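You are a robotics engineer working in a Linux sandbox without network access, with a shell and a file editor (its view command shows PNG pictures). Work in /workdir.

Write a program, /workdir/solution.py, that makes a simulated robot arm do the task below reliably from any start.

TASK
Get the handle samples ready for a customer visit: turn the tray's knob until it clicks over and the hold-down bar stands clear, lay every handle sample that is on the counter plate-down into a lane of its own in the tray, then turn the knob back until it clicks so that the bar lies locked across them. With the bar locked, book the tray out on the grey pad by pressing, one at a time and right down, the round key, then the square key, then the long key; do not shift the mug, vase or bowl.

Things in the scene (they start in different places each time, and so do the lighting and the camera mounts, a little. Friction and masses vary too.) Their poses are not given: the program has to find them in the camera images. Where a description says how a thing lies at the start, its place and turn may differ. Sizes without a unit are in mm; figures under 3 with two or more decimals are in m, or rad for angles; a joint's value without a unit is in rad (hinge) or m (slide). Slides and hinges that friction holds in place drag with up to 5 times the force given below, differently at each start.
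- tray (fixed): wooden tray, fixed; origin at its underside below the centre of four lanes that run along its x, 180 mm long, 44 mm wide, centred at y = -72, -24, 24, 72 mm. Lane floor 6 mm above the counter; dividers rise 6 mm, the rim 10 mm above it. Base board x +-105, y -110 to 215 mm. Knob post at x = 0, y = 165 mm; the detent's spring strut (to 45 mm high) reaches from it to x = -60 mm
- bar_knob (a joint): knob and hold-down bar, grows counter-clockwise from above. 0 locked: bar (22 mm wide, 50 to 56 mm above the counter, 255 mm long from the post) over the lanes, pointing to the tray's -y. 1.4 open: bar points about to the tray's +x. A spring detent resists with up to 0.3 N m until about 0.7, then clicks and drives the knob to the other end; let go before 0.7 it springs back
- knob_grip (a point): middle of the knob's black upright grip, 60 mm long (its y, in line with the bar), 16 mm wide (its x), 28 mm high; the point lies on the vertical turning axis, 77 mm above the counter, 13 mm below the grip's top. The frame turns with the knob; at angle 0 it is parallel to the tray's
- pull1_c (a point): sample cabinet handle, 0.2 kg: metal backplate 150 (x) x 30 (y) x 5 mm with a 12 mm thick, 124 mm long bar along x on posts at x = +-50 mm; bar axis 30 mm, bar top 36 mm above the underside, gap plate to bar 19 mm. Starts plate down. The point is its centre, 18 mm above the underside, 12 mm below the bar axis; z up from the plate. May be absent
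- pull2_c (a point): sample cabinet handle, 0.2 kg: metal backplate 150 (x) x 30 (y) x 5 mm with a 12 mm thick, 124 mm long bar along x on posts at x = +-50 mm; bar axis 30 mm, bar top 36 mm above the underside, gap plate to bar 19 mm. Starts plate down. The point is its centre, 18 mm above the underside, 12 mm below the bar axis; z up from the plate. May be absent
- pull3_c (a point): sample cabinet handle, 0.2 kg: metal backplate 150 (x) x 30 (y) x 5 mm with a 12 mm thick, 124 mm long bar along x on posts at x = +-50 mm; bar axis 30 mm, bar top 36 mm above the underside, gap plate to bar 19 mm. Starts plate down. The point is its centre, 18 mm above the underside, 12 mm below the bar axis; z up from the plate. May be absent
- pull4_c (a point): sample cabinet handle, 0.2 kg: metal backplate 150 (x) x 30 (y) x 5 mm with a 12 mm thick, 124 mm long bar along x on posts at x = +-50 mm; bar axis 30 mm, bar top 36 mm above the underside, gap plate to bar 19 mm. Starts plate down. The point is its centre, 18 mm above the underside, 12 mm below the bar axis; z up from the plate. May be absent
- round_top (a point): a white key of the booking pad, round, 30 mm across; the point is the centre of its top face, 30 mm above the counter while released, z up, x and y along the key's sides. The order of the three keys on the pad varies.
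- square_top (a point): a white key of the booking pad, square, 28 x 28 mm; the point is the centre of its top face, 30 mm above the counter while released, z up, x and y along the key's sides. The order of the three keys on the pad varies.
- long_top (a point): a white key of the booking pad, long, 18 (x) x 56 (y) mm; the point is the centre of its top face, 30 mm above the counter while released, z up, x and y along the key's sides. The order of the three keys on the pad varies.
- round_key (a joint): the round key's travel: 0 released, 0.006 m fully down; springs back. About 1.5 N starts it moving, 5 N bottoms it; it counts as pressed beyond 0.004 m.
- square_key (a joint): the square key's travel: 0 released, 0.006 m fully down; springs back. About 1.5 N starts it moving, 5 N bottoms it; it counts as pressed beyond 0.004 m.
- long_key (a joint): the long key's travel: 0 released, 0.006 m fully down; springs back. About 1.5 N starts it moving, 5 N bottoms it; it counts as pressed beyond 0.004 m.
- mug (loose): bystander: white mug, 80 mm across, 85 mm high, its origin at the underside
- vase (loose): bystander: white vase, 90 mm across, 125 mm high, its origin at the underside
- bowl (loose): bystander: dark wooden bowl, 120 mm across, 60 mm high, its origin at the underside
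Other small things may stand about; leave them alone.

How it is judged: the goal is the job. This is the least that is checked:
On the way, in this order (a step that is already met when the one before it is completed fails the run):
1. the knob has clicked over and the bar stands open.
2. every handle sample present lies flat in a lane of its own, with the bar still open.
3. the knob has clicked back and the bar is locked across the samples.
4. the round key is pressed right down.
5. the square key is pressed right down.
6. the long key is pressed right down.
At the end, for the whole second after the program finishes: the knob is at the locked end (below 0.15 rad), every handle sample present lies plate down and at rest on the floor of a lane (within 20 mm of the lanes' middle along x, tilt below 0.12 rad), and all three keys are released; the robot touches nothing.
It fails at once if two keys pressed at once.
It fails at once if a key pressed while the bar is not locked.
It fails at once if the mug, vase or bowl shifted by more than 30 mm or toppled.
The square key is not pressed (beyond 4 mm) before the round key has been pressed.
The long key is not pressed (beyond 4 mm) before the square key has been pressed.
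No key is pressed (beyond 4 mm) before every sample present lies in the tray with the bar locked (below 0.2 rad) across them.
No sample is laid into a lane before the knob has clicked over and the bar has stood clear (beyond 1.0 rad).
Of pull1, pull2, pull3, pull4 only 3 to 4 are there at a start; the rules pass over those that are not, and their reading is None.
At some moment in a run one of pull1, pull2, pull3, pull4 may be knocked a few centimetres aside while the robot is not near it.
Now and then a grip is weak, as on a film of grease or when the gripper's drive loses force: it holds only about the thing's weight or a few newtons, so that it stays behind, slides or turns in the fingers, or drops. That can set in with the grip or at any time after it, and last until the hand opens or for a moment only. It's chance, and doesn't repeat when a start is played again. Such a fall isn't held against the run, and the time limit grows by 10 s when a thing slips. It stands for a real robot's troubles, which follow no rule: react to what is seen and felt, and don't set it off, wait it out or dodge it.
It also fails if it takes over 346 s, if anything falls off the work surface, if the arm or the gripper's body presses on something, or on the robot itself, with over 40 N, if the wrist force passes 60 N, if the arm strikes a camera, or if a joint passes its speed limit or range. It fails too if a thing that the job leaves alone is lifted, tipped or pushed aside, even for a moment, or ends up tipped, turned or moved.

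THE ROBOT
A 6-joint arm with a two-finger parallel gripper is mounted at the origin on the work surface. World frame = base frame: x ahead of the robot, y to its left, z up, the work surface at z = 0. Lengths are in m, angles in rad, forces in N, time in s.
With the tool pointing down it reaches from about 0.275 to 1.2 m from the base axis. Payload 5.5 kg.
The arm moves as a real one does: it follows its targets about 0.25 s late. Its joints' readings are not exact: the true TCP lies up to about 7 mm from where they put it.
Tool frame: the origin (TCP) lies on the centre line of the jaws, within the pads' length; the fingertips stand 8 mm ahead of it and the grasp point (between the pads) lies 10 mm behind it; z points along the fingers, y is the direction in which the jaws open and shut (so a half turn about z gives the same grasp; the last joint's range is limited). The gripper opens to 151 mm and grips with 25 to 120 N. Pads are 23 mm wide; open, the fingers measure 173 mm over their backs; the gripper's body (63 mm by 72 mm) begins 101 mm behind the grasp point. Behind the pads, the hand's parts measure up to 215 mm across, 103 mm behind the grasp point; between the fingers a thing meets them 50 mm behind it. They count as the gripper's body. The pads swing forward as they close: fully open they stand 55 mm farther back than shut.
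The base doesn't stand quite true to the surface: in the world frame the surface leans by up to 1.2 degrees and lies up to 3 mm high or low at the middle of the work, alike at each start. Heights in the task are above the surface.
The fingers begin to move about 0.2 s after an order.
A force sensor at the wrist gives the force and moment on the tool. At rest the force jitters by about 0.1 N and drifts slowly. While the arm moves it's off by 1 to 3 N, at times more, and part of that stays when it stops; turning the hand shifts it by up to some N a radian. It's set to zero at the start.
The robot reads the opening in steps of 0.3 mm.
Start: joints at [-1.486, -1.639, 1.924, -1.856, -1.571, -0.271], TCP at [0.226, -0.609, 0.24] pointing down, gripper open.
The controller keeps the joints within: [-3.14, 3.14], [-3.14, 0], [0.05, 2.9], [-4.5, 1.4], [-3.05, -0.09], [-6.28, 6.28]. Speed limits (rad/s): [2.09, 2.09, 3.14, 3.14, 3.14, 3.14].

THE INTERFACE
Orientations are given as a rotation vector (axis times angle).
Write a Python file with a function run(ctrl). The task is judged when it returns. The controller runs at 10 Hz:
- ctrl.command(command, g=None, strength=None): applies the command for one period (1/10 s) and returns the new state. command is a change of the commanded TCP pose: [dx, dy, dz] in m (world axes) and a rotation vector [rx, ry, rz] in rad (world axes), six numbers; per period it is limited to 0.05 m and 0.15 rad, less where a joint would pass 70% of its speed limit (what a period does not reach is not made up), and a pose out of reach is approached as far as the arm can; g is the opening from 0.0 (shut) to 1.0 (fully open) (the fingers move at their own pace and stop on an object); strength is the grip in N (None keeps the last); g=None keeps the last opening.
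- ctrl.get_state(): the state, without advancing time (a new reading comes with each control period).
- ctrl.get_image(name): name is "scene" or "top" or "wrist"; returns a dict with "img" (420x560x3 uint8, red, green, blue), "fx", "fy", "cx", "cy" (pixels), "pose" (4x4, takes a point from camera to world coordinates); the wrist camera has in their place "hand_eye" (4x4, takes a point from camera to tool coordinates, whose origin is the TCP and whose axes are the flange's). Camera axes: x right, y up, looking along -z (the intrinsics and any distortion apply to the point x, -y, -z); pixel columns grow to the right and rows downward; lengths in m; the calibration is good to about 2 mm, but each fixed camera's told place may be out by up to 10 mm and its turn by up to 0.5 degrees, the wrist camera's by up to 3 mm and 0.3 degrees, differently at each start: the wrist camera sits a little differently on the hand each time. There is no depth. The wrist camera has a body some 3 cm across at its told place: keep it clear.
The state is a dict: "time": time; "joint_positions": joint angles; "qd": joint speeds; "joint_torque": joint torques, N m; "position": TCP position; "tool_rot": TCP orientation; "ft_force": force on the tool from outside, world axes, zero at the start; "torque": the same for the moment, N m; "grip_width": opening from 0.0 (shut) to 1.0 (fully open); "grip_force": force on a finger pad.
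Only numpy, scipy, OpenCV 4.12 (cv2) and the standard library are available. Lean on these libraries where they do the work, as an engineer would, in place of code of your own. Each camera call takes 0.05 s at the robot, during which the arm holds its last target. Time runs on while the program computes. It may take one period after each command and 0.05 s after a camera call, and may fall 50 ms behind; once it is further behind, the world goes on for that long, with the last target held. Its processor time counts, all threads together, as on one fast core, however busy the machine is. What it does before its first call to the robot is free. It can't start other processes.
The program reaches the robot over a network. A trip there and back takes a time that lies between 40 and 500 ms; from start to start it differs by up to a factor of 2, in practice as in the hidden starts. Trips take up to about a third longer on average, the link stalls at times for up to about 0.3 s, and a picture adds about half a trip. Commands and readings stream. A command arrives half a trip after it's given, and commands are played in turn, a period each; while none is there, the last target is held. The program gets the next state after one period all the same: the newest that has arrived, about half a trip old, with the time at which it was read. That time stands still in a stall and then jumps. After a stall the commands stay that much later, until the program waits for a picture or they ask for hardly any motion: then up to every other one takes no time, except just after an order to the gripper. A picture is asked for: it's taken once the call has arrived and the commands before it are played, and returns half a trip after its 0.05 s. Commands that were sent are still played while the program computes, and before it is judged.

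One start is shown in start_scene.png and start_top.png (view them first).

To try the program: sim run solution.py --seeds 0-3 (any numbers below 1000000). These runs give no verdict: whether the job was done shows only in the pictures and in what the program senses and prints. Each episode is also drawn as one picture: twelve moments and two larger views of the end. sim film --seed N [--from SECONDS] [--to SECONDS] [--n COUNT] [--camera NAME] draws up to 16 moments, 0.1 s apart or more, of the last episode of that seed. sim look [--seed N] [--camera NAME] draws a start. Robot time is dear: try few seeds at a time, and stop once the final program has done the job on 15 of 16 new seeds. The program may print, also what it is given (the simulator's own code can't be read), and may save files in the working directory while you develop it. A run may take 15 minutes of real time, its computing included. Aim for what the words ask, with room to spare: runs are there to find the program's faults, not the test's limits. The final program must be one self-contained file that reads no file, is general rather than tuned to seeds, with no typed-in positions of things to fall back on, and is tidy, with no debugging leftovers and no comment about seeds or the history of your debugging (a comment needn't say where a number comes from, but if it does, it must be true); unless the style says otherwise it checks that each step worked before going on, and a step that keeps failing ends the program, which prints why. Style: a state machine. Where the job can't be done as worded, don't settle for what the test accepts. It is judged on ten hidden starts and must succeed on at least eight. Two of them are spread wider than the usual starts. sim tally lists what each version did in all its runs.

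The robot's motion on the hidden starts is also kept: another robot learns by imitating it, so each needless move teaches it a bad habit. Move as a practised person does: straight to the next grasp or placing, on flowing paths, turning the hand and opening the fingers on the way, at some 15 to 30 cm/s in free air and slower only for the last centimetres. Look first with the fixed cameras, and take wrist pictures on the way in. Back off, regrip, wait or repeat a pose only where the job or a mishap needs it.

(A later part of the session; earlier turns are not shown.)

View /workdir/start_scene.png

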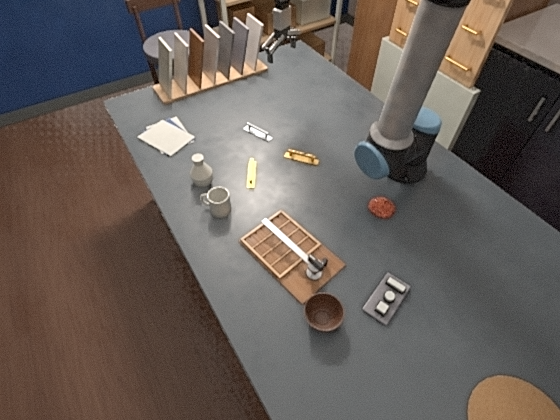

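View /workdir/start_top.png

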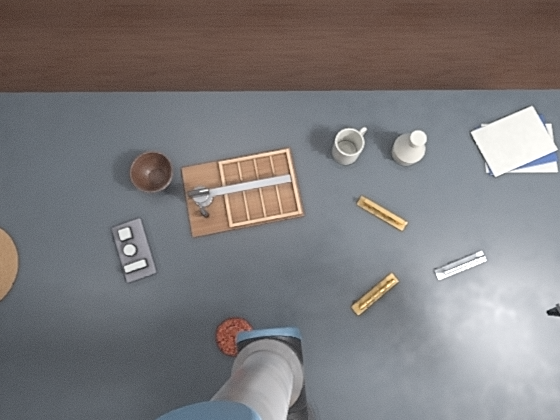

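```bash
cd /workdir && wc -l solution.py && sed -n 1,480p solution.py
```

```bash
cd /workdir && sed -n 480,1000p solution.py
```

```bash
cd /workdir && cat harness.py hook_drop.py ana.py t7.py; sim tally
```

```text
985 solution.py
"""Open the tray's bar, lay the handle samples into its lanes, lock the bar and book the tray out.

The top camera finds everything roughly; a wrist picture on the way in gives the exact pose, by
fitting the thing's edges. Contacts are finished by feel. `Job` is the state machine.

Poses are 4x4 matrices in the world frame. A hand pose has its origin at the TCP, z up the arm,
x towards the wrist camera and the jaws moving along y. Lengths are in m, models in mm.
"""
from collections import Counter, deque
from itertools import product

import cv2
import numpy as np
from scipy.optimize import least_squares, linprog
from scipy.spatial.distance import cdist
from scipy.spatial.transform import Rotation

cv2.setNumThreads(1)
inv, norm = np.linalg.inv, np.linalg.norm

X, Y, Z = np.eye(3)
MM = 1e-3
PERIOD = 0.1
FAST, NEAR, TURN_RATE = 0.27, 0.10, 1.1     # m/s in free air, m/s close to things, rad/s
REACH = (0.29, 0.88)                        # distances from the base at which things are sought
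ATTEMPTS = 4

JAW_SPAN = 151 * MM
JAW_SEEK, JAW_LOOK, JAW_KNOB, JAW_GRASP, JAW_RELEASE = 85 * MM, 52 * MM, 42 * MM, 31 * MM, 28 * MM
GRIP = 30.0                                 # N
GIVE = 0.09 * MM                            # the arm yields about this much per N
FINGERTIP = 8 * MM                          # ahead of the TCP

LANES = (72 * MM, 24 * MM, -24 * MM, -72 * MM)
LANE_FLOOR = 6 * MM
KNOB_Y, KNOB_HEIGHT, KNOB_WIDTH = 165 * MM, 77 * MM, 16 * MM
KNOB_PLAY = 2.5 * MM                        # a squeeze would tie the stiff arm to the knob's fixed axis
BAR_LOCKED, BAR_OPEN = 0.0, 1.4
BAR_THICKNESS = 12 * MM                     # of a sample's bar
PLATE_ENDS = np.array([(-75, 0, 0), (75, 0, 0)]) * MM
GRASP_HEIGHT = 26 * MM                      # TCP above a sample's underside
CARRY_HEIGHT = 58 * MM                      # a carried sample's underside above the counter
LOOK_HEIGHT = 115 * MM                      # TCP above the counter for a close wrist picture
KEY_TOP, KEY_TRAVEL = 30 * MM, 6 * MM
KEY_SHAPES = {"round": (30, 30, 0.79), "square": (28, 28, 0.96), "long": (18, 56, 0.96)}  # sides, fill


class GiveUp(Exception):
    """The job can't go on."""


# ---------------------------------------------------------------------------------- geometry

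def frame(position=(0, 0, 0), rotvec=(0, 0, 0)):
    pose = np.eye(4)
    pose[:3, :3] = cv2.Rodrigues(np.array(rotvec, float))[0]
    pose[:3, 3] = position
    return pose


def flat(x=0.0, y=0.0, z=0.0, yaw=0.0):
    return frame((x, y, z), (0, 0, yaw))


def raised(pose, height):
    return flat(z=height) @ pose


def apply(pose, points):
    return np.asarray(points) @ pose[:3, :3].T + pose[:3, 3]


def local(origin, pose):
    """Where `pose` lies in the frame `origin`."""
    return apply(inv(origin), pose[:3, 3])


def yaw_of(pose):
    return np.arctan2(pose[1, 0], pose[0, 0])


def wrap(value, period=2 * np.pi):
    return (value + period / 2) % period - period / 2


def facing(pose, yaw):
    """`pose` or its half turn, whichever heads closer to `yaw`."""
    return pose if np.cos(yaw_of(pose) - yaw) >= 0 else pose @ flat(yaw=np.pi)


def spine(handle):
    """Points along a sample's length, in plan."""
    return apply(handle, np.linspace((-0.06, 0, 0), (0.06, 0, 0), 9))[:, :2]


def gap(handle, other):
    return cdist(spine(handle), spine(other)).min()


TOOL_IN_HAND = frame(rotvec=(np.pi, 0, 0))


# ------------------------------------------------------------------------------- edge models

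def line(a, b, pieces=1):
    """A straight edge as short pieces; the material lies to its left."""
    points = np.linspace(a, b, pieces + 1) * MM
    return np.stack([points[:-1], points[1:]], axis=1)


def rails(x, y0, y1, z, pieces):
    """The two long top edges of a strip that runs from -x to x."""
    return np.concatenate([line((-x, y0, z), (x, y0, z), pieces), line((x, y1, z), (-x, y1, z), pieces)])


def outline(x, y0, y1, z, pieces):
    """The four top edges of a box, stopping short of its corners."""
    return np.concatenate([rails(x - 2, y0, y1, z, pieces[0]),
                           line((x, y0 + 2, z), (x, y1 - 2, z), pieces[1]),
                           line((-x, y1 - 2, z), (-x, y0 + 2, z), pieces[1])])


TRAY_EDGES = np.concatenate([outline(104.7, -109.7, 214.7, 6, (10, 16)), outline(98, -104, 104, 16, (10, 10))]
                            + [rails(86, y - 2, y + 2, 12, 8) for y in (-48, 0, 48)])
# Of the plate's ends only the corners count, as the bar can hide the middle. The ends alone tell
# how far away a sample is, so they count twice.
HANDLE_END = np.concatenate([line((75, -13.5, 5), (75, -8, 5)), line((75, 8, 5), (75, 13.5, 5))] * 2
                            + [line((62, -4, 35.6), (62, 4, 35.6), 2)])
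HANDLE_ENDS = np.concatenate([HANDLE_END, HANDLE_END * (-1, -1, 1)])
HANDLE_EDGES = np.concatenate([rails(73, -14.7, 14.7, 5, 5), rails(58, -6, 6, 33, 2), HANDLE_ENDS])
PLATE_POINTS = np.array(list(product(range(-68, 69, 8), (-11, -5, 5, 11), [5]))) * MM
# The outline of a fully open finger and its inner link, in the tool frame.
FINGER_EDGES = np.concatenate([line((9, 75.5, -49), (-9, 75.5, -49), 3),
                               line((-11.4, 75.5, -51), (-11.4, 75.5, -59), 2),
                               line((11.4, 83.5, -49), (11.4, 80, -49)),
                               line((11.4, 85, -71), (11.4, 85, -53), 3),
                               line((12, 55, -96.75), (12, 20, -108.4), 3)])
GRIPPER_EDGES = np.concatenate([FINGER_EDGES, FINGER_EDGES[:, ::-1] * (1, -1, 1)])


# ------------------------------------------------------------------------------------ vision

def saturate(contrast, half):
    return contrast ** 2 / (contrast ** 2 + half ** 2)


class View:
    """A picture with its camera model; `clear` marks the pixels that show the scene."""

    def __init__(self, shot, pose):
        self.img = shot["img"].astype(np.float32)
        self.focal = np.array([shot["fx"], -shot["fy"]])
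        self.centre = np.array([shot["cx"], shot["cy"]])
        self.pose = pose
        self.clear = np.ones(self.img.shape[:2], np.float32)

    def project(self, points):
        rays = (points - self.pose[:3, 3]) @ self.pose[:3, :3]
        return rays[..., :2] / -rays[..., 2:] * self.focal + self.centre

    def sample(self, image, pixels):
        grid = pixels.reshape(len(pixels), -1, 2).astype(np.float32)
        return cv2.remap(image, grid, None, cv2.INTER_LINEAR).reshape(pixels.shape[:-1] + image.shape[2:])

    def sees(self, points):
        return self.sample(self.clear, self.project(points)[None])[0] > 0.99

    def find_edges(self, edges, reach, tint):
        """Search up to `reach` pixels across each piece; `tint` is the colour step from outside in."""
        ends = self.project(edges)
        along = ends[:, 1] - ends[:, 0]
        normal = along[:, ::-1] * (1, -1) / norm(along, axis=1, keepdims=True)
        steps = np.arange(-reach - 1, reach + 1.25, 0.5)
        stations = ends[:, :1] + along[:, None] * np.linspace(0.05, 0.95, 7)[:, None]
        grid = stations[:, :, None] + normal[:, None, None] * steps[:, None]
        seen = self.sample(self.clear, grid).min(axis=(1, 2)) > 0.99
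        profile = self.sample(self.img, grid).mean(axis=1)
        change = profile[:, 2:] - profile[:, :-2]
        slope = norm(change, axis=2) if tint is None else (change * tint[:, None]).sum(axis=2)
        left, mid, right, steps = slope[:, :-2], slope[:, 1:-1], slope[:, 2:], steps[2:-2]
        merit = mid * (mid >= left) * (mid >= right) * np.exp(-(steps / reach) ** 2)
        best = np.arange(len(edges)), merit.argmax(axis=1)
        bend = np.maximum(2 * mid[best] - left[best] - right[best], 1e-6)
        offset = steps[best[1]] + np.clip(0.25 * (right[best] - left[best]) / bend, -0.25, 0.25)
        strength = seen * (merit[best] > 0) * saturate(mid[best], 20)
        return ends.mean(axis=1) + normal * offset[:, None], normal, seen, strength

    def contrast(self, edges, poses):
        """For each of many similar poses, how clearly the picture shows the edges there, 0 to 1."""
        stations = edges[:, :1] + (edges[:, 1:] - edges[:, :1]) * np.array([[0.15], [0.5], [0.85]])
        points = stations.reshape(-1, 3) @ poses[:, :3, :3].transpose(0, 2, 1) + poses[:, None, :3, 3]
        pixels = self.project(points).astype(np.float32).reshape(len(poses), -1, 3, 2)
        along = pixels[:, :, 2:] - pixels[:, :, :1]
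        normal = along[..., ::-1] * np.float32([1.2, -1.2]) / norm(along, axis=-1, keepdims=True)
        step = (self.sample(self.img, pixels + normal) - self.sample(self.img, pixels - normal)).mean(axis=2)
        seen = self.sample(self.clear, pixels).min(axis=2) > 0.99
        return (seen * saturate(norm(step, axis=2), 40)).sum(axis=1) / (0.8 * seen.sum(axis=1) + 0.2 * len(edges))

    def sharp_edges(self, edges, pose, slack):
        """Those top edges whose side face is turned away from the camera, or nearly so."""
        eye = local(pose, self.pose) - edges.mean(axis=1)
        outward = np.cross(edges[:, 1] - edges[:, 0], (0, 0, 1))
        return edges[(outward * eye).sum(axis=1) < slack * eye[:, 2] * norm(outward, axis=1)]

    def fit(self, edges, guess, spread, reaches, tint=None):
        """The pose near `guess` that lays `edges` on the picture, and the share that it explains.

        `spread` is the guess's uncertainty along and about its own axes.
        """
        middles, spread, x = edges.mean(axis=1), np.array(spread), np.zeros(6)

        def pose_at(x):
            return guess @ frame(x[:3] * spread[:3], x[3:] * spread[3:])

        def misses(x):
            return ((self.project(apply(pose_at(x), middles)) - points) * normal).sum(axis=1)

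        def residuals(x):
            miss = misses(x) / (0.15 * reach)
            return np.r_[np.sign(miss) * np.sqrt(strength * np.log1p(miss ** 2)), x]

        for reach in reaches:
            points, normal, seen, strength = self.find_edges(apply(pose_at(x), edges), reach, tint)
            x = least_squares(residuals, x, method="lm", max_nfev=50, xtol=1e-3, ftol=1e-3).x
        return pose_at(x), strength @ np.exp(-misses(x) ** 2) / max(seen.sum(), len(edges) / 4)


class WristView(View):
    """A wrist picture taken from `hand`, with the gripper masked out."""

    def __init__(self, shot, hand, mount_error, opening):
        tool = hand @ TOOL_IN_HAND
        super().__init__(shot, tool @ inv(mount_error) @ shot["hand_eye"])
        self.hand = hand
        half = opening / 2 / MM
        tip = np.sqrt(80 ** 2 - half ** 2) - 72         # the fingers swing on links of about 80 mm
        finger = list(product((half, half + 12), (tip, tip - 42)))
        links = [(half + 7, tip - 36), (half + 36, tip - 36), (half + 36, tip - 55), (44, -115), (9, -115)]
        body = list(product((0, 38), (-118, -140)))
        for part, side in product((finger, links, body), (1, -1)):
            corners = np.array([(x, side * y, z) for y, z in part for x in (-13, 13)]) * MM
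            hull = cv2.convexHull(np.int32(self.project(apply(tool, corners)).round()))
            cv2.fillConvexPoly(self.clear, hull, 0)


class Plan:
    """A square of a picture, redrawn as a plan of the plane `height` above `origin`."""

    def __init__(self, view, origin, height, half, cell):
        self.origin, self.cell, self.mid = origin, cell, round(half / cell)
        ticks = np.arange(-self.mid, self.mid + 1) * cell
        x, y = np.meshgrid(ticks, ticks)
        pixels = view.project(apply(origin, np.stack([x, y, np.full_like(x, height)], axis=-1)))
        self.img = view.sample(view.img, pixels)
        self.clear = cv2.erode(view.sample(view.clear, pixels), np.ones((5, 5))) > 0.99

    def pose(self, row, col, yaw=0.0):
        return self.origin @ flat((col - self.mid) * self.cell, (row - self.mid) * self.cell, 0, yaw)

    def edge_field(self):
        """Edge direction as a complex number of twice its angle; its size saturates with contrast."""
        smooth = cv2.GaussianBlur(self.img, (0, 0), 0.7)
        gx, gy = (cv2.Sobel(smooth, -1, *order, scale=1 / 8) for order in ((1, 0), (0, 1)))
        xx, yy, xy = (cv2.transform(term, np.full((1, 3), 1 / 3)) for term in (gx * gx, gy * gy, gx * gy))
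        return (yy - xx - 2j * xy) / (xx + yy + 12) * self.clear


def turned(image, angle):
    """A square image resampled along axes that are turned by `angle` about its middle."""
    mid = (len(image) - 1) / 2
    return cv2.warpAffine(image, cv2.getRotationMatrix2D((mid, mid), np.degrees(angle), 1), image.shape)


def peaks(score, least, spacing):
    top = (score >= cv2.dilate(score, np.ones((spacing, spacing)))) & (score > least)
    return sorted(zip(*np.nonzero(top)), key=lambda at: -score[at])


def woodiness(colours):
    red, blue = colours[..., 0], colours[..., 2]
    return np.clip((red - blue) / (red + blue + 1) * 8, 0, 1)


def is_board(colours):
    """The tray's board is redder than its ribs and than brass."""
    red, green, blue = np.moveaxis(colours, -1, 0)
    return (woodiness(colours) > 0.9) & (green - blue < 0.47 * (red - blue))


def tray_relief(x, y):
    """The height of the tray's top over points of its frame, all in mm."""
    x = np.abs(x)
    inside = (x < 90) & (np.abs(y) < 96)
    return np.select([inside & ((np.abs(wrap(y, 48)) > 2) | (np.abs(y) > 90)), inside,
                      (x <= 98) & (np.abs(y) <= 104), (x <= 105) & (y >= -110) & (y <= 215)], [6, 12, 16, 6])


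def tray_stencils():
    """Zero-mean masks at 1 mm: the board against its surroundings, the ribs against the lanes."""
    x, y = np.meshgrid(*[np.arange(-260, 261)] * 2)
    board, ribs = tray_relief(x, y) > 0, tray_relief(x, y) > 6
    border = (np.abs(x) <= 130) & (y >= -135) & (y <= 240) & ~board
    lanes = (np.abs(x) < 90) & (np.abs(y) < 96) & ~ribs
    return [np.float32(inside / inside.sum() - outside / outside.sum())
            for inside, outside in ((board, border), (ribs, lanes))]


TRAY_STENCILS = tray_stencils()


def search_tray(view, origin, reach, cell, yaws):
    """The place within `reach` of `origin`, and the turn, most like a wooden board with pale ribs."""
    plan = Plan(view, origin, 12 * MM, reach + 0.22, cell)
    allowed = cv2.circle(np.zeros(plan.clear.shape, np.uint8), (plan.mid, plan.mid), round(reach / cell), 1, -1)
    wood, green = woodiness(plan.img), plan.img[..., 1]
    pale = np.clip((green / cv2.GaussianBlur(green + 1, (0, 0), 0.01 / cell) - 1) * 5, -1, 1) * wood
    features = (wood - 0.5) * plan.clear, pale * plan.clear
    size = 2 * round(0.26 / cell) + 1
    stencils = [cv2.resize(stencil, (size, size), interpolation=cv2.INTER_AREA) for stencil in TRAY_STENCILS]
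    matches = []
    for yaw in yaws:
        score = sum(cv2.filter2D(feature, -1, turned(stencil, -yaw), borderType=cv2.BORDER_CONSTANT)
                    for feature, stencil in zip(features, stencils))
        _, best, _, (col, row) = cv2.minMaxLoc(score, allowed)
        matches.append((best, row, col, yaw))
    return plan.pose(*max(matches)[1:])


def fit_tray(view, guess, spread, reaches):
    edges = view.sharp_edges(TRAY_EDGES, guess, 0.1)
    on_board = edges[:, 0, 2:] < 10 * MM
    return view.fit(edges, guess, spread, reaches, np.where(on_board, (1, 0, -1), (0.5, 0.8, 0.4)))


def search_handles(view, origin, half, cell, least):
    """Outlines of a sample's plate as (pose, score, brightness of the surroundings), best first."""
    plan = Plan(view, origin, 5 * MM, half, cell)
    beyond_grain = cv2.dilate(np.uint8(~is_board(cv2.blur(plan.img, (3, 3)))), np.ones((3, 3)))
    field, hidden = plan.edge_field() * beyond_grain, np.float32(0.2) * ~plan.clear
    long, wide = round(75 * MM / cell), round(15 * MM / cell)
    best, heading = np.zeros((2,) + field.shape, np.float32)
    for yaw in np.arange(0, np.pi, np.pi / 60):
        aligned = np.float32((field * np.exp(-2j * yaw)).real)
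        side = cv2.blur(turned(hidden + aligned, yaw), ((long - 2) | 1, 1))
        end = cv2.dilate(cv2.blur(turned(hidden - aligned, yaw), (1, 2 * wide - 3)), np.ones((1, 3)))
        parts = [np.roll(side, (j * wide, i * (long // 2)), (0, 1)) for i in (-1, 1) for j in (-1, 1)]
        parts += [np.roll(end, i * long, 1) for i in (-1, 1)]
        score = turned((sum(parts) / 6 + np.minimum.reduce(parts)) / 2, -yaw)
        heading[score > best] = yaw
        best = np.maximum(best, score)
    light = cv2.blur(plan.img[..., 1], (long, long))
    return [(plan.pose(*at, heading[at]), best[at], light[at]) for at in peaks(best, least, wide | 1)]


def fit_handle(view, guesses, spread):
    """Fit a sample from the most promising of many guesses; the best pose and its contrast."""
    promising = guesses[np.argsort(-view.contrast(HANDLE_EDGES, guesses))[:3]]
    poses = np.array([view.fit(HANDLE_EDGES, guess, spread, (3, 2))[0] for guess in promising])
    contrast = view.contrast(HANDLE_EDGES, poses)
    return poses[contrast.argmax()], contrast.max()


def variations(*motions):
    """All products of one pose out of each list."""
    poses = np.eye(4)[None]
    for motion in motions:
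        poses = (poses[:, None] @ np.array(motion)).reshape(-1, 4, 4)
    return poses


def turns(axis, most, step):
    """Turns about `axis`, up to `most` either way."""
    return [frame(rotvec=np.multiply(axis, angle)) for angle in np.arange(-most, most + step / 2, step)]


def shifts(direction, first, last, step):
    """Displacements along `direction`, from `first` to `last` mm."""
    return [frame(np.divide(direction, norm(direction)) * size * MM) for size in np.arange(first, last + 0.1, step)]


def shows_board(view, handle):
    """Whether the tray's board shows where this sample's plate should cover it."""
    points = apply(handle, PLATE_POINTS)
    seen = points[view.sees(points)]
    shows_board.last = (is_board(view.sample(view.img, view.project(seen)[None])).mean().round(2) if len(seen) else None, len(seen))
    return len(seen) > 15 and is_board(view.sample(view.img, view.project(seen)[None])).mean() > 0.5


def search_bystanders(view, origin, half):
    """The tall round things, as rows of x, y, radius and height."""
    def rings(radius, height):
        plan = Plan(view, origin, height, half, 2.5 * MM)
        field, ticks = plan.edge_field(), np.arange(-24, 25) * plan.cell
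        at = ticks + 1j * ticks[:, None]
        ring = np.exp(-((np.abs(at) - radius) / (2 * MM)) ** 2)
        stencil = -ring * np.exp(2j * np.angle(at)) / ring.sum()
        return plan, cv2.filter2D(field.real, -1, stencil.real) + cv2.filter2D(field.imag, -1, stencil.imag)

    plan, rims = rings(40 * MM, 85 * MM)
    vases = (rings(22 * MM, 125 * MM)[1] + cv2.dilate(rings(45 * MM, 45 * MM)[1], np.ones((3, 3)))) / 2
    things = [(*plan.pose(*at)[:2, 3], 50 * MM, 125 * MM) for at in peaks(vases, 0.5, 21)[:1]]
    for at in peaks(rims, 0.62, 21):
        place = plan.pose(*at)[:2, 3]
        if all(norm(place - thing[:2]) > 60 * MM for thing in things):
            things.append((*place, 75 * MM, 85 * MM))      # wide enough for the mug's ear at any turn
    return np.reshape(things, (-1, 4))


def search_keys(view, origin, half, cell):
    """The counter point under each key, by name: three white shapes, evenly spaced in a row."""
    plan = Plan(view, origin, KEY_TOP, half, cell)
    white = plan.img.min(axis=2) * plan.clear
    options = {name: [] for name in KEY_SHAPES}
    for level in range(120, 255, 11):
        for contour in cv2.findContours(np.uint8(white > level), cv2.RETR_LIST, cv2.CHAIN_APPROX_NONE)[0]:
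            area = cv2.contourArea(contour)
            if not 400 < area * (cell / MM) ** 2 < 1400:
                continue
            (col, row), sides, _ = cv2.minAreaRect(contour)
            shape = (*((np.sort(sides) + 1) * cell / MM), area / np.prod(sides))
            for name, ideal in KEY_SHAPES.items():
                error = norm(np.subtract(shape, ideal) / (3, 3, 0.06))
                if error < 3:
                    options[name].append((error, row, col))
    for name, blobs in options.items():
        options[name] = []
        for blob in sorted(blobs):
            if all(norm(np.subtract(blob, kept)[1:]) * cell > 10 * MM for kept in options[name]):
                options[name].append(blob)
    best, least = None, 8
    for trio in map(np.array, product(*options.values())):
        places = trio[:, 1:] * cell
        distances = cdist(places, places)
        middle = places[distances.sum(axis=1).argmin()]
        error = trio[:, 0].sum() + norm(middle - places.mean(axis=0)) / (1.5 * MM)
        if 80 * MM < distances.max() < 130 * MM and error < least:
            best, least = trio, error
    return None if best is None else {name: plan.pose(*blob[1:]) for name, blob in zip(options, best)}


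def bar_angle(view, tray):
    """The knob's angle, from the metal bar crossing the wood around the post; None if unseen."""
    angles = np.arange(-0.1, 1.55, 0.02)
    across, along = np.meshgrid(np.array([-17, -6, 6, 17]) * MM, np.linspace(-34, -90, 15) * MM)
    strip = np.stack([across, along, np.full_like(along, 56 * MM)], axis=-1)
    pixels = view.project(np.array([apply(tray @ flat(y=KNOB_Y, yaw=angle), strip) for angle in angles]))
    seen = view.sample(view.clear, pixels).min(axis=2) > 0.99
    step = woodiness(view.sample(view.img, pixels)) @ (0.5, -0.5, -0.5, 0.5)
    score = (step * seen).sum(axis=1) / np.maximum(seen.sum(axis=1), 6)
    return angles[score > score.max() - 0.05].mean() if score.max() > 0.4 else None


# ------------------------------------------------------------------------------------ motion

class Arm:
    """Smooth paths, feel and pictures. `goal` is the commanded x, y, z, yaw and two lean angles."""

    def __init__(self, ctrl):
        self.ctrl = ctrl
        self.state = ctrl.get_state()
        self.goal = self.coordinates(self.hand, 0.0)
        self.velocity = np.zeros(6)
        self.rest_force = self.state["ft_force"]
        self.slipped_at = None
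        self.trail = deque(maxlen=80)       # recent heights with their upward forces
        self.mount_error = np.eye(4)

    @staticmethod
    def coordinates(pose, near_yaw):
        axis = np.cross((0, 0, 1), pose[:3, 2])
        lean = axis / np.sinc(np.arccos(np.clip(pose[2, 2], -1, 1)) / np.pi)
        yaw = near_yaw + wrap(yaw_of(frame(rotvec=-lean) @ pose) - near_yaw)
        return np.r_[pose[:3, 3], yaw, lean[:2]]

    @staticmethod
    def pose(q):
        return frame(q[:3], (q[4], q[5], 0)) @ flat(yaw=q[3])

    @property
    def hand(self):
```

```text
    def hand(self):
        return frame(self.state["position"], self.state["tool_rot"]) @ TOOL_IN_HAND

    @property
    def target(self):
        return self.pose(self.goal)

    @property
    def behind(self):
        return self.coordinates(self.hand, self.goal[3]) - self.goal

    @property
    def opening(self):
        return self.state["grip_width"] * JAW_SPAN

    @property
    def squeezing(self):
        return self.state["grip_force"] > 0.6 * GRIP

    @property
    def force(self):
        return self.state["ft_force"] - self.rest_force

    def step(self, q, jaws=None, strength=GRIP):
        turn = Rotation.from_matrix(self.pose(q)[:3, :3] @ self.target[:3, :3].T).as_rotvec()
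        self.velocity, self.goal = q - self.goal, q
        opening = None if jaws is None else jaws / JAW_SPAN
        self.state = self.ctrl.command([*self.velocity[:3], *turn], opening, None if jaws is None else strength)
        self.trail.append((self.state["position"][2], self.force[2]))

    def hold(self, periods, jaws=None, strength=GRIP):
        for count in range(periods):
            self.step(self.goal, None if count else jaws, strength)

    def path(self, *legs):
        """One point a period through legs of (pose, speed), with corners and speed changes rounded."""
        points, times = [self.goal], [0.0]
        for pose, speed in legs:
            points.append(self.coordinates(pose, points[-1][3]))
            change = points[-1] - points[-2]
            times.append(times[-1] + max(norm(change[:3]) / speed, norm(change[3:]) / TURN_RATE, 1e-3))
        window = np.array([1, 3, 4, 3, 1]) / 12
        clock = np.arange(2 - len(window), np.ceil(times[-1] / PERIOD) + len(window)) * PERIOD
        return np.transpose([np.convolve(np.interp(clock, times, values), window, "valid")
                             for values in np.transpose(points)])

    def move(self, *legs, jaws=None, jaws_after=0, going=lambda: True):
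        """Follow the legs; if `going` turns false on the way, brake and return False."""
        for count, q in enumerate(self.path(*legs)):
            self.step(q, jaws if count == jaws_after else None)
            if not going():
                self.slipped_at = self.hand
                self.velocity[2] = max(self.velocity[2], 0)
                for share in (0.7, 0.55, 0.4):
                    self.step(self.goal + share * self.velocity)
                return False
        return True

    def grasp(self):
        """Close the jaws and wait until they squeeze or have stood still for a while."""
        self.hold(1)
        before = self.opening
        self.hold(1, jaws=0.0)
        still = 0
        for _ in range(20):
            last = self.opening
            self.hold(1)
            still = still + 1 if last - MM < self.opening < before - 3 * MM else 0
            if self.squeezing or still > 3:
                break

    def release(self, opening):
        """Open the jaws; returns the wrist picture taken meanwhile."""
        self.hold(3, jaws=opening)
        view = self.look()
        for _ in range(10):
            if self.opening > opening - 6 * MM:
                break
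            self.hold(1)
        return view

    def press(self, limit, depth, lead):
        """Creep down until the force passes `limit`, or by `depth` at most; True on contact.

        The arm is stiff and its readings come late, so the target never runs more than
        `lead(force)` ahead of the last height read.
        """
        lowest = self.goal[2] - depth
        for _ in range(300):
            force = self.force[2]
            height, ahead = self.state["position"][2] - GIVE * max(force, 0), lead(force)
            creeping = height < self.goal[2] + ahead + MM
            if force > (limit if creeping else limit + 6):
                return True
            if height < lowest + 0.3 * MM:
                break
            drop = np.clip(self.goal[2] - max(height - ahead, lowest), 0, ahead / 4)
            self.step(self.goal - (0, 0, drop, 0, 0, 0))
        return False

    def calibrate(self):
        """Find how the wrist camera really sits from where it sees the open fingers."""
        shot = self.ctrl.get_image("wrist")
        dark = np.full((len(GRIPPER_EDGES), 3), -0.6)
        error, support = View(shot, shot["hand_eye"]).fit(
            GRIPPER_EDGES, np.eye(4), (2 * MM,) * 3 + (0.002, 0.002, 0.003), (12, 8, 5, 3), dark)
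        if support > 0.6:
            self.mount_error = error

    def look(self, settled=18 * MM):
        """A wrist picture as the hand comes to rest, asked for once it is `settled` from its target."""
        for _ in range(12):
            if norm(self.behind * (1, 1, 2, 0.1, 0.2, 0.2)) < settled:
                break
            self.hold(1)
        for _ in range(3):
            shot = self.ctrl.get_image("wrist")
            self.state = self.ctrl.get_state()
            if norm(self.behind[:3]) < 2 * MM:
                break
        else:
            self.goal = self.goal + self.behind
        self.rest_force = self.state["ft_force"]
        hand = self.pose(self.goal + 2.5 * self.behind)     # the picture is older than the reading
        return WristView(shot, hand, self.mount_error, self.opening)

    def overview(self):
        shot = self.ctrl.get_image("top")
        return View(shot, shot["pose"])


# ----------------------------------------------------------------------------- state machine

class Job:
    """Each state is a method that does one step, checks it and returns the next state."""

    def __init__(self, ctrl):
        self.arm = Arm(ctrl)
        self.failures = Counter()
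        self.tray = None            # pose of the tray, whose z = 0 is the counter
        self.bar = BAR_LOCKED       # the knob's angle as last seen
        self.loose = []             # poses of the samples still to be laid in
        self.count = 0              # how many samples there are
        self.laid = {}              # lane -> pose of the sample in it
        self.sample = None          # pose of the sample being fetched
        self.disturbed = False      # whether it has been dropped or badly laid
        self.lane = None            # the lane it is meant for
        self.held = None            # its pose in the hand
        self.margin = None          # how far above the lane's floor the slow touch-down starts
        self.bystanders = None
        self.keys = None            # name -> the counter point under that key
        self.to_press = list(KEY_SHAPES)
        self.key_error = None       # how much higher than expected the last key bottomed

    def run(self):
        state = self.survey
        try:
            while state:
                state = state()
            print("The samples are locked in the tray and it is booked out.")
        except GiveUp as reason:
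            print(f"Stopped: {reason}.")
        self.arm.move((raised(self.arm.target, 60 * MM), FAST / 2))
        self.arm.hold(3)

    def retry(self, trouble, state):
        self.failures[trouble] += 1
        if self.failures[trouble] >= ATTEMPTS:
            raise GiveUp(f"{trouble}, {ATTEMPTS} times")
        print(f"{self.arm.state['time']:.1f} s: {trouble}")
        return state

    # Helpers

    def counter_at(self, pose):
        """The counter under `pose`, heading the same way."""
        relative = inv(self.tray) @ pose
        return self.tray @ flat(*relative[:2, 3], 0, yaw_of(relative))

    def over_tray(self, pose, margin):
        return np.all(np.abs(local(self.tray, pose)[:2] - (0, 52 * MM)) < np.array([105, 163]) * MM + margin)

    def lane_of(self, handle):
        """The lane on whose floor a sample lies, or None."""
        ends = apply(inv(self.tray) @ handle, PLATE_ENDS)
        level = abs(handle[:3, 1] @ self.tray[:3, 2]) < 0.09
        for lane in LANES:
            if level and np.all(np.abs(ends - (0, lane, LANE_FLOOR)) < np.array([91, 7.5, 6]) * MM):
                return lane
        return None

    def clearance(self, hand, loaded=False):
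        """Least distance from the hand, and the sample in it, to a bystander, the knob or its bar."""
        links = [(x, y, 26) for x in (-15, 15) for y in (-50, -25, 0, 25, 50)]
        fingers = list(product((-12, 12), (-28, 0, 28), [-8]))
        plate = list(product(range(-75, 76, 30), (-15, 15), [-26])) if loaded else []
        points = apply(hand, np.array(links + fingers + plate) * MM)
        bar = apply(self.tray @ flat(y=KNOB_Y, yaw=self.bar), np.linspace((0, 0, 0), (0, -0.25, 0), 11))
        sizes = np.array([(31, 90)] + [(16, 56)] * 10) * MM
        things = np.vstack([self.bystanders, np.c_[bar[:, :2], sizes]])
        beside = cdist(points[:, :2], things[:, :2]) - things[:, 2]
        above = apply(inv(self.tray), points)[:, 2:] - things[:, 3]
        return np.maximum(beside, above).min()

    def travel(self, goal, rise, loaded=False):
        """Legs straight up by `rise` and across to `goal`, over anything tall in the way."""
        start = self.arm.target
        if norm(start[:2, 3] - goal[:2, 3]) < 20 * MM:
            return [(goal, FAST * 0.7)]
        first = self.arm.coordinates(raised(start, rise), self.arm.goal[3])
        course = [self.arm.pose(q) for q in np.linspace(first, self.arm.coordinates(goal, first[3]), 15)]
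        room = min(10 * MM, *(self.clearance(course[end], loaded) - 3 * MM for end in (0, -1)))
        for extra in np.arange(0, 0.12, 0.015):
            if min(self.clearance(raised(pose, extra), loaded) for pose in course) > room:
                break
        legs = [(raised(course[0], extra), FAST / 2)]
        if extra:
            legs.append((raised(course[-2], extra), FAST))
        return legs + [(goal, FAST)]

    @property
    def others(self):
        return self.loose + list(self.laid.values())

    @property
    def climb(self):
        """How far the empty hand must rise before it may move sideways."""
        height = local(self.tray, self.arm.target)[2]
        return 42 * MM if height < KNOB_HEIGHT + 10 * MM else 0.0

    def spot_samples(self, view):
        """The samples that the top camera shows on the counter; glare excuses a faint outline."""
        things = [key[:2, 3] for key in self.keys.values()] + list(self.bystanders[:, :2])
        samples = []
        for pose, score, light in search_handles(view, self.counter_at(flat(0.5, -0.05)), 0.65, 2.5 * MM, 0.25):
            if (REACH[0] < norm(pose[:2, 3]) < REACH[1] and not self.over_tray(pose, 5 * MM)
                    and (score > 0.47 or light > 190) and cdist(spine(pose), things).min() > 55 * MM
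                    and all(gap(pose, other) > 30 * MM for other in samples)):
                samples.append(pose)
        return samples[:len(LANES)]

    def resting(self, view, outline_pose):
        """How a sample whose outline is seen there lies on the tray and on other samples.

        It rests on the plane that clears everything under its plate and is lowest at its middle.
        """
        plate = np.array(list(product(np.linspace(-74, 74, 38), np.linspace(-14, 14, 8), [0]))) * MM
        sight = view.pose[:3, 3] - outline_pose[:3, 3]
        height = 0.0
        for _ in range(2):
            base = self.counter_at(frame(sight / sight[2] * height) @ outline_pose)
            points = apply(base, plate)
            ground = tray_relief(*apply(inv(self.tray), points)[:, :2].T / MM) * MM
            for other in self.others:
                on_bar = np.all(np.abs(apply(inv(other), points)[:, :2]) < (62 * MM, 6 * MM), axis=1)
                ground[on_bar] = local(self.tray, other)[2] + 36 * MM
            slope_x, slope_y, height = linprog((0, 0, 1), -(plate + Z), -ground, bounds=(-0.5, 0.5)).x
        return base @ frame((0, 0, height), (slope_y, -slope_x, 0))

    def pick_out(self, view, around, reach, cell):
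        """The sample in a wrist picture, within `reach` of `around`, that isn't one of the others."""
        found = []
        for guess, _, _ in search_handles(view, around, reach + 85 * MM, cell, 0.28)[:8]:
            distance = norm(local(around, guess))
            if distance > reach or any(norm(local(other, guess)[:2]) < min(distance, 25 * MM) for other in self.others):
                continue
            sight = view.pose[:3, 3] - guess[:3, 3]
            if self.disturbed or self.over_tray(guess, 0):
                poses = [self.resting(view, guess @ shift) for shift in shifts(Y, -6, 6, 2)]
                guesses = variations(shifts(sight, -8, 4, 2), poses, shifts(X, -18, 18, 1), turns(Z, 0.02, 0.02))
                pose, contrast = fit_handle(view, guesses, (3 * MM, 2 * MM, 3 * MM, 0.02, 0.02, 0.03))
            else:
                guesses = variations(shifts(sight, -14, 8, 2), [guess], shifts(X, -6, 6, 1))
                pose, contrast = fit_handle(view, guesses, (3 * MM, 2 * MM, 5 * MM, 0.002, 0.002, 0.03))
            if not (self.over_tray(pose, 0) and shows_board(view, pose)):
                found.append((pose, contrast))
                if contrast > 0.75:
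                    break
        pose, contrast = max(found, key=lambda fit: fit[1], default=(None, 0))
        self.last = contrast
        return pose if contrast > 0.55 else None

    def check_hold(self, view):
        """The held sample's pose in the hand, and how much room to allow for doubt about it."""
        guesses = variations([view.hand], shifts(Z, -3, 3, 1), shifts(X, -2, 2, 1), [self.held])
        pose, contrast = fit_handle(view, guesses, (3 * MM, MM, 2 * MM, 0.02, 0.001, 0.01))
        sink = self.held[2, 3] - local(view.hand, pose)[2]
        self.last = contrast; self.sink=sink
        if contrast > 0.5 and abs(sink) < 3.5 * MM:
            return raised(self.held, -sink / 2), 1.3 * MM
        guesses = variations([view.hand], shifts(Z, -14, 4, 2), turns(Y, 0.54, 0.03), shifts(X, -12, 12, 1), [self.held])
        pose, contrast = fit_handle(view, guesses, (3 * MM, MM, 3 * MM, 0.03, 0.03, 0.01))
        self.last = contrast
        return (inv(view.hand) @ pose, 7 * MM) if contrast > 0.5 else (self.held, 30 * MM)

    def knob_grasp(self, angle):
        return self.tray @ flat(0, KNOB_Y, KNOB_HEIGHT, angle - np.pi / 2)

    def turn_knob(self, end):
        """Turn the knob past its click to just short of `end`; True if the bar is then seen there."""
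        arm, grasp = self.arm, self.knob_grasp(self.bar)
        legs = self.travel(raised(grasp, 46 * MM), self.climb)
        arm.move(*legs, (grasp, NEAR), jaws=JAW_KNOB, jaws_after=5)
        arm.hold(4, jaws=KNOB_WIDTH + KNOB_PLAY, strength=2 * GRIP)
        shift = np.zeros(6)         # the hand yields sideways to the knob's axis
        for q in arm.path((self.knob_grasp(end + 0.08 * np.sign(self.bar - end)), NEAR)):
            shift[:2] += (arm.force[:2] - np.clip(arm.force[:2], -3, 3)) * 0.008 * MM
            arm.step(q + shift)
        arm.hold(1)
        angle = bar_angle(arm.release(max(JAW_KNOB, arm.opening + 15 * MM)), self.tray)
        if angle is None or abs(angle - end) > 0.1:
            arm.move((raised(arm.target, 0.1), FAST / 2))
            angle = bar_angle(arm.look(), self.tray)
        if angle is None:
            raise GiveUp("the hold-down bar can't be seen")
        self.bar = end if abs(angle - end) < 0.1 else float(np.clip(angle, BAR_LOCKED, BAR_OPEN))
        return self.bar == end

    def holding(self):
        return self.arm.opening > BAR_THICKNESS / 3

    # States

    def survey(self):
        view, middle = self.arm.overview(), flat(0.55)
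        self.arm.calibrate()
        tray = search_tray(view, middle, 0.35, 6 * MM, np.arange(0, 2 * np.pi, 0.1))
        self.tray, support = fit_tray(view, tray, (0.01, 0.01, 1e-5, 1e-5, 1e-5, 0.05), (4, 3, 2, 2))
        if support < 0.4:
            return self.retry("the tray isn't in the top picture", self.survey)
        self.keys = search_keys(view, middle, 0.7, 1.5 * MM)
        if not self.keys:
            return self.retry("the booking pad isn't in the top picture", self.survey)
        self.bystanders = search_bystanders(view, middle, 0.65)
        self.loose = self.spot_samples(view)
        self.count = len(self.loose)
        if not self.loose:
            return self.retry("no sample is in the top picture", self.survey)
        return self.locate_tray

    def locate_tray(self):
        self.arm.move((self.tray @ flat(0, KNOB_Y - 50 * MM, 0.16, -np.pi / 2), FAST), jaws=JAW_KNOB)
        view = self.arm.look(5 * MM)
        guess = search_tray(view, self.tray, 32 * MM, 2 * MM, [0.0])
        tray, support = fit_tray(view, guess, (0.01, 0.01, 0.01, 0.015, 0.015, 0.03), (8, 5, 3, 2, 2))
        if support < 0.45:
            self.tray = guess
            return self.retry("the tray doesn't match the wrist picture", self.locate_tray)
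        # The top camera is off by about as much for everything else.
        offset = flat(*(tray[:2, 3] - self.tray[:2, 3]))
        self.tray = tray
        self.loose = [self.counter_at(offset @ pose) for pose in self.loose]
        self.keys = {name: self.counter_at(offset @ pose) for name, pose in self.keys.items()}
        self.bystanders[:, :2] += offset[:2, 3]
        return self.open_bar

    def open_bar(self):
        if not self.turn_knob(BAR_OPEN):
            return self.retry("the bar didn't open", self.open_bar)
        return self.next_sample

    def next_sample(self):
        if not self.loose:
            return self.lock_bar if len(self.laid) >= 3 else self.recount
        self.loose.sort(key=lambda pose: norm(local(self.tray, pose)))
        self.sample, self.disturbed = self.loose.pop(0), False
        return self.sight_sample

    def sight_sample(self):
        spot = facing(self.counter_at(self.sample), yaw_of(self.tray))
        legs = self.travel(spot @ flat(z=LOOK_HEIGHT), self.climb)
        self.arm.move(*legs, jaws=JAW_SEEK if self.disturbed else JAW_LOOK, jaws_after=6)
        view = self.arm.look()
        pose = self.pick_out(view, spot, 70 * MM, 1.5 * MM)
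        if pose is None:
            return self.retry("a sample isn't where it was", self.seek_sample)
        self.sample = facing(pose, yaw_of(spot))
        if view.sees(apply(pose, HANDLE_ENDS.mean(axis=1))).mean() < 0.8 and norm(local(spot, pose)[:2]) > 10 * MM:
            return self.retry("a sample has moved partly out of sight", self.sight_sample)
        lane = self.lane_of(pose)
        if lane is None:
            return self.grasp_sample
        self.laid[lane] = pose
        return self.next_sample

    def seek_sample(self):
        spot = self.counter_at(self.sample)
        spot = spot @ flat(yaw=self.arm.goal[3] - yaw_of(spot))
        self.arm.move(*self.travel(spot @ flat(20 * MM, 0, 0.24), self.climb), jaws=JAW_SPAN, jaws_after=4)
        pose = self.pick_out(self.arm.look(), spot, 0.18, 2 * MM)
        if pose is not None:
            self.sample = pose
            return self.sight_sample
        if self.disturbed:
            raise GiveUp("a dropped sample can't be found lying plate down")
        return self.next_sample

    def recount(self):
        self.loose = self.spot_samples(self.arm.overview())
        return self.retry("fewer than three samples were found", self.next_sample)

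    def grasp_sample(self):
        offsets = np.array([0, -10, 10, -20, 20, -30, 30]) * MM
        shift = max(offsets, key=lambda x: min(self.clearance(self.sample @ flat(x, 0, GRASP_HEIGHT)), 2 * MM))
        self.held = flat(-shift, 0, -GRASP_HEIGHT)
        grasp = self.sample @ inv(self.held)
        bar = apply(grasp, (0, 0, 4 * MM))[None, :2]
        room = min([cdist(bar, spine(other)).min() for other in self.others], default=1.0)
        jaws = np.clip(2 * (room - 20 * MM), 20 * MM, JAW_GRASP)     # keep the fingers off a neighbour's bar
        self.arm.move((grasp @ flat(z=42 * MM), FAST * 0.7), (grasp, NEAR), jaws=jaws)
        return self.close_on_sample

    def close_on_sample(self):
        self.arm.grasp()
        on_bar, firm = self.holding() and self.arm.opening < BAR_THICKNESS + 4 * MM, self.arm.squeezing
        if on_bar and firm:
            return self.carry_sample
        self.arm.release(max(JAW_GRASP, self.arm.opening + 10 * MM))
        if on_bar:
            return self.retry("the grip is weak", self.close_on_sample)
        self.disturbed = True
        return self.retry("the fingers missed a sample's bar", self.sight_sample)

    def carry_sample(self):
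        arm = self.arm
        self.lane = next(lane for lane in LANES[-self.count:] + LANES if lane not in self.laid)
        over = self.tray @ flat(0, self.lane, CARRY_HEIGHT - 8 * MM) @ inv(self.held)
        if not arm.move(*self.travel(over, CARRY_HEIGHT, loaded=True), going=self.holding):
            return self.lost_sample
        return self.aim_sample

    def aim_sample(self):
        view = self.arm.look()
        if not self.holding():
            self.arm.slipped_at = self.arm.hand
            return self.lost_sample
        tray, support = fit_tray(view, self.tray, (2 * MM, 2 * MM, 2 * MM, 0.004, 0.004, 0.005), (4, 3, 2))
        if support > 0.4:
            self.tray = tray
        for lane, pose in list(self.laid.items()):
            if shows_board(view, pose):
                print("a sample has left its lane")
                self.loose.append(self.laid.pop(lane))
        self.held, self.margin = self.check_hold(view)
        return self.lay_sample

    def lay_sample(self):
        arm, rest = self.arm, self.tray @ flat(0, self.lane, LANE_FLOOR)
        down = rest @ inv(self.held)
        legs = (raised(down, self.margin + 14 * MM), NEAR * 1.5), (raised(down, self.margin), NEAR * 0.6)
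        legs = [leg for leg in legs if leg[0][2, 3] < arm.goal[2]]
        width = arm.opening     # the jaws close a little when the bar slides towards their tips
        if not arm.move(*legs, going=lambda: abs(arm.opening - width) < 0.5 * MM):
            return self.retry("a sample moved in the fingers", self.aim_sample)
        landed = arm.press(1.8, 2 * self.margin + 5 * MM, lambda force: 1.4 * MM)
        on_floor = landed and self.holding() and local(down, arm.hand)[2] < self.margin + 2.2 * MM
        if not shows_board(arm.release(JAW_RELEASE), rest) and on_floor:
            self.laid[self.lane] = rest
            return self.next_sample
        self.sample, self.disturbed = rest, True
        return self.retry("a sample doesn't seem to lie flat in its lane", self.sight_sample)

    def lost_sample(self):
        self.sample, self.disturbed = self.arm.slipped_at @ self.held, True
        self.arm.hold(1, jaws=JAW_LOOK)
        return self.retry("a sample slipped out of the fingers", self.sight_sample)

    def lock_bar(self):
        if not self.turn_knob(BAR_LOCKED):
            return self.retry("the bar didn't lock", self.lock_bar)
        return self.locate_keys

    def locate_keys(self):
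        places = np.array([local(self.tray, key) for key in self.keys.values()])
        row = max((a - b for a, b in product(places, repeat=2)), key=norm)
        pad = facing(self.tray @ flat(*places.mean(axis=0), np.arctan2(row[0], -row[1])), self.arm.goal[3])
        self.arm.move(*self.travel(pad @ flat(-20 * MM, 0, LOOK_HEIGHT + 10 * MM), self.climb), jaws=0.0, jaws_after=6)
        keys = search_keys(self.arm.look(), pad, 0.1, 0.7 * MM)
        if not keys:
            return self.retry("the keys don't match the wrist picture", self.locate_keys)
        self.keys = keys
        return self.press_key

    def press_key(self):
        arm, name = self.arm, self.to_press[0]
        bottom = self.keys[name] @ flat(z=KEY_TOP - KEY_TRAVEL + FINGERTIP + (self.key_error or 0))
        legs = [(raised(bottom, 22 * MM), FAST * 0.6),
                (raised(bottom, 7 * MM if self.key_error is None else 1.8 * MM), NEAR * 0.6)]
        if self.key_error is not None:
            legs.insert(0, (raised(arm.target, 22 * MM), NEAR))
        arm.move(*legs)
        # The spring's force tells roughly how much travel is left.
        stopped = arm.press(7.5, 16 * MM, lambda force: np.clip(1.3 * (4.7 - force), 1.1, 3.5) * MM)
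        heights, forces = np.transpose(arm.trail)
        on_spring = forces[np.abs(heights - heights[-1] - 1.8 * MM) < 1.2 * MM]
        if not (stopped and len(on_spring) and on_spring.max() > 2):
            arm.move((raised(arm.target, 30 * MM), NEAR))
            self.key_error = None
            return self.retry(f"the {name} key didn't go right down", self.locate_keys)
        self.key_error = local(self.keys[name], arm.hand)[2] - (KEY_TOP - KEY_TRAVEL + FINGERTIP) - GIVE * 5
        self.to_press.pop(0)
        return self.press_key if self.to_press else None


def run(ctrl):
    Job(ctrl).run()
```

```text

# ---- development harness
import pickle as _pk, time as _t, os as _os
class _Rec:
    def __init__(s,c):
        s.c=c; s.log=[]; s.pics=[]; s.ev=[]; s.name='%x'%(int(_t.time()*1e5)%2**32); s.job=None
    def get_state(s): return s.c.get_state()
    def command(s,c,g=None,f=None):
        if _HOOK: c,g,f=_HOOK(s,c,g,f)
        st=s.c.command(c,g,f); s.log.append((s.job.arm.goal.copy(),g,st)); s.put(('s',s.log[-1])); return st
    def get_image(s,n):
        b=s.c.get_state(); im=s.c.get_image(n); d=dict(im); d.update(before=b,state=s.c.get_state(),i=len(s.log),tag=s.tag); s.put(('p',d)); return im
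    def put(s,x): _pk.dump(x,s.f); s.f.flush()
_HOOK=None
def run(ctrl):
    r=_Rec(ctrl); r.f=open(f'/workdir/runs/{r.name}.pkl','wb'); print('log',r.name); r.tag=''
    j=Job(r); r.job=j
    def wrapit(n):
        f=getattr(j,n)
        def g():
            r.tag=n; r.put(('e',(n,len(r.log),ctrl.get_state()['time'],{k:v for k,v in vars(j).items() if k!='arm' and not callable(v)},j.arm.mount_error))); return f()
        setattr(j,n,g)
    import inspect
    for n,f in vars(Job).items():
        if callable(f) and n!='run' and len(inspect.signature(f).parameters)==1 and not n.startswith(('_','holding')): wrapit(n)
    j.run(); r.put(('e',('end',len(r.log),ctrl.get_state()['time'],{k:v for k,v in vars(j).items() if k!='arm' and not callable(v)},j.arm.mount_error)))

import random as _r
_S=dict(n=0,k=0,last='',drops=0,at=None)
def _HOOK(s,c,g,f):
    # test only: let go once of each of the first three samples, somewhere along the carry
    S=_S
    if s.tag=='carry_sample' and S['last']!='carry_sample':
        S['k']=0; S['at']=_r.Random(_t.time()).randint(1,22) if S['drops']==len(s.job.laid) and S['drops']<3 else None
    S['last']=s.tag; S['k']+=1
    if S['at'] is not None and s.tag in('carry_sample','aim_sample'):
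        if S['k']==S['at']: g=.11; S['drops']+=1; print('forced drop at',S['k'],'step',len(s.log))
        if S['k']==S['at']+2: g=0.; S['at']=None
    return c,g,f
from dev import *
import time
for n in (sys.argv[1:] if len(sys.argv[1])>2 else latest(int(sys.argv[1]))):
  L,P,E=load(n); me=E[-1][4]; print('=====',n,'%.1f s'%E[-1][2],'pics',len(P))
  j=Job.__new__(Job)
  for k,e in enumerate(E[:-1]):
    vars(j).update(e[3]); nx=E[k+1]; ps=[p for p in P if e[1]<=p['i']<=nx[1] and p['tag']==e[0]]
    F=max([norm(l[2]['ft_force']) for l in L[e[1]:nx[1]+6]]+[0]); h='%-15s %4d %.1fs F%.0f'%(e[0],e[1],nx[2]-e[2],F)
    if e[0]=='next_sample' or e[0]=='grasp_sample': continue
    ps=[p for p in ps if p['i']>e[1] or e[0]=='aim_sample']
    v=wview(ps[-1],me,L) if ps else None
    if e[0]=='locate_tray': print(h,pr(nx[3]['tray']),(pr(nx[3]['tray'])-pr(j.tray))[:2],round(fit_tray(v,nx[3]['tray'],[.001]*6,(2,))[1],2),pr(me)[:3])
    elif e[0]=='sight_sample': print(h,pr(nx[3]['sample']),local(j.sample,nx[3]['sample'])*1e3,round(v.contrast(HANDLE_EDGES,nx[3]['sample'][None])[0],2))
    elif e[0]=='aim_sample' and v is not None:
        print(h,pr(nx[3]['held']),round(nx[3].get('last',0),2),'m%.1f'%(1e3*(nx[3]['margin'] or 0)),[(shows_board(v,q),shows_board.last)[1][0] for q in j.laid.values()],'empty',[(shows_board(v,j.tray@flat(0,l,.006)),shows_board.last)[1][0] for l in LANES if l not in j.laid and l!=nx[3]['lane']])
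    elif e[0]=='lay_sample' and v is not None:
        rest=j.tray@flat(0,j.lane,.006); down=rest@inv(j.held); f0=L[e[1]][2]['ft_force'][2]
        c=[l[2] for l in L[e[1]+8:nx[1]] if l[2]['ft_force'][2]-f0>1.8]
        print(h,'touch %.1f'%(local(down,hand(c[0]))[2]*1e3) if c else 'NO TOUCH',(shows_board(v,rest),shows_board.last)[1])
    elif e[0]=='press_key': print(h,'%.1f'%(1e3*(nx[3]['key_error'] or 0)))
    elif e[0]=='locate_keys': k=[q[:2,3] for q in nx[3]['keys'].values()]; print(h,'span %.1f'%(cdist(k,k).max()*1e3))
    elif e[0] in('open_bar','lock_bar'): print(h,bar_angle(v,j.tray))
    else: print(h)
from dev import *
import time
I=[]
for n,i in (('709b8ca0',183),('709b8ca0',196),('709b8ca0',337),('709b8b04',140),('709b8b04',280),('709b8b04',294),('709b8719',155),('709b8fdf',466),('709b8719',140),('6ddb1f59',297),('6ddb14c9',384),('6ddb1483',431)):
    L,P,E=load(n); e=[e for e in E if e[1]==i][-1]; j=Job.__new__(Job); vars(j).update(e[3]); v=wview([p for p in P if p['i']>i][0],E[-1][4],L); t=time.process_time()
    h=j.pick_out(v,facing(j.counter_at(j.sample),yaw_of(j.tray)),.07,.0015); I.append(draw(v,[(HANDLE_EDGES,h)] if h is not None else [],2)[20:650,300:780])
    print(n,i,h is not None and (pr(inv(j.tray)@h),j.lane_of(h)),round(j.last,2),round(time.process_time()-t,2))
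sheet(I,4)
version 1, probe0.py: 2 runs, on seeds 0-1; peak wrist force 0 N, highest fall 0 mm, largest shift of a thing to be left alone 0 mm
version 2, probe0.py: 22 runs, on seeds 2-23; peak wrist force 0 N, highest fall 0 mm, largest shift of a thing to be left alone 0 mm
version 3, probe1.py: 1 runs, on seeds 14; peak wrist force 61 N, highest fall 0 mm, largest shift of a thing to be left alone 0 mm
version 4, probe1.py: 1 runs, on seeds 14; peak wrist force 48 N, highest fall 0 mm, largest shift of a thing to be left alone 0 mm
version 5, trial.py: 1 runs, on seeds 14; peak wrist force 1 N, highest fall 0 mm, largest shift of a thing to be left alone 0 mm
version 6, trial.py: 1 runs, on seeds 14; peak wrist force 60 N, highest fall 0 mm, largest shift of a thing to be left alone 0 mm
version 7, trial.py: 1 runs, on seeds 14; peak wrist force 23 N, highest fall 2 mm, largest shift of a thing to be left alone 0 mm
version 8, trial.py: 4 runs, on seeds 0-3; peak wrist force 21 N, highest fall 6 mm, largest shift of a thing to be left alone 0 mm
version 9, trial.py: 4 runs, on seeds 0-3; peak wrist force 32 N, highest fall 0 mm, largest shift of a thing to be left alone 0 mm
version 10, trial.py: 4 runs, on seeds 4-7; peak wrist force 73 N, highest fall 78 mm, largest shift of a thing to be left alone 0 mm
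The program as it stands hasn't run.
```

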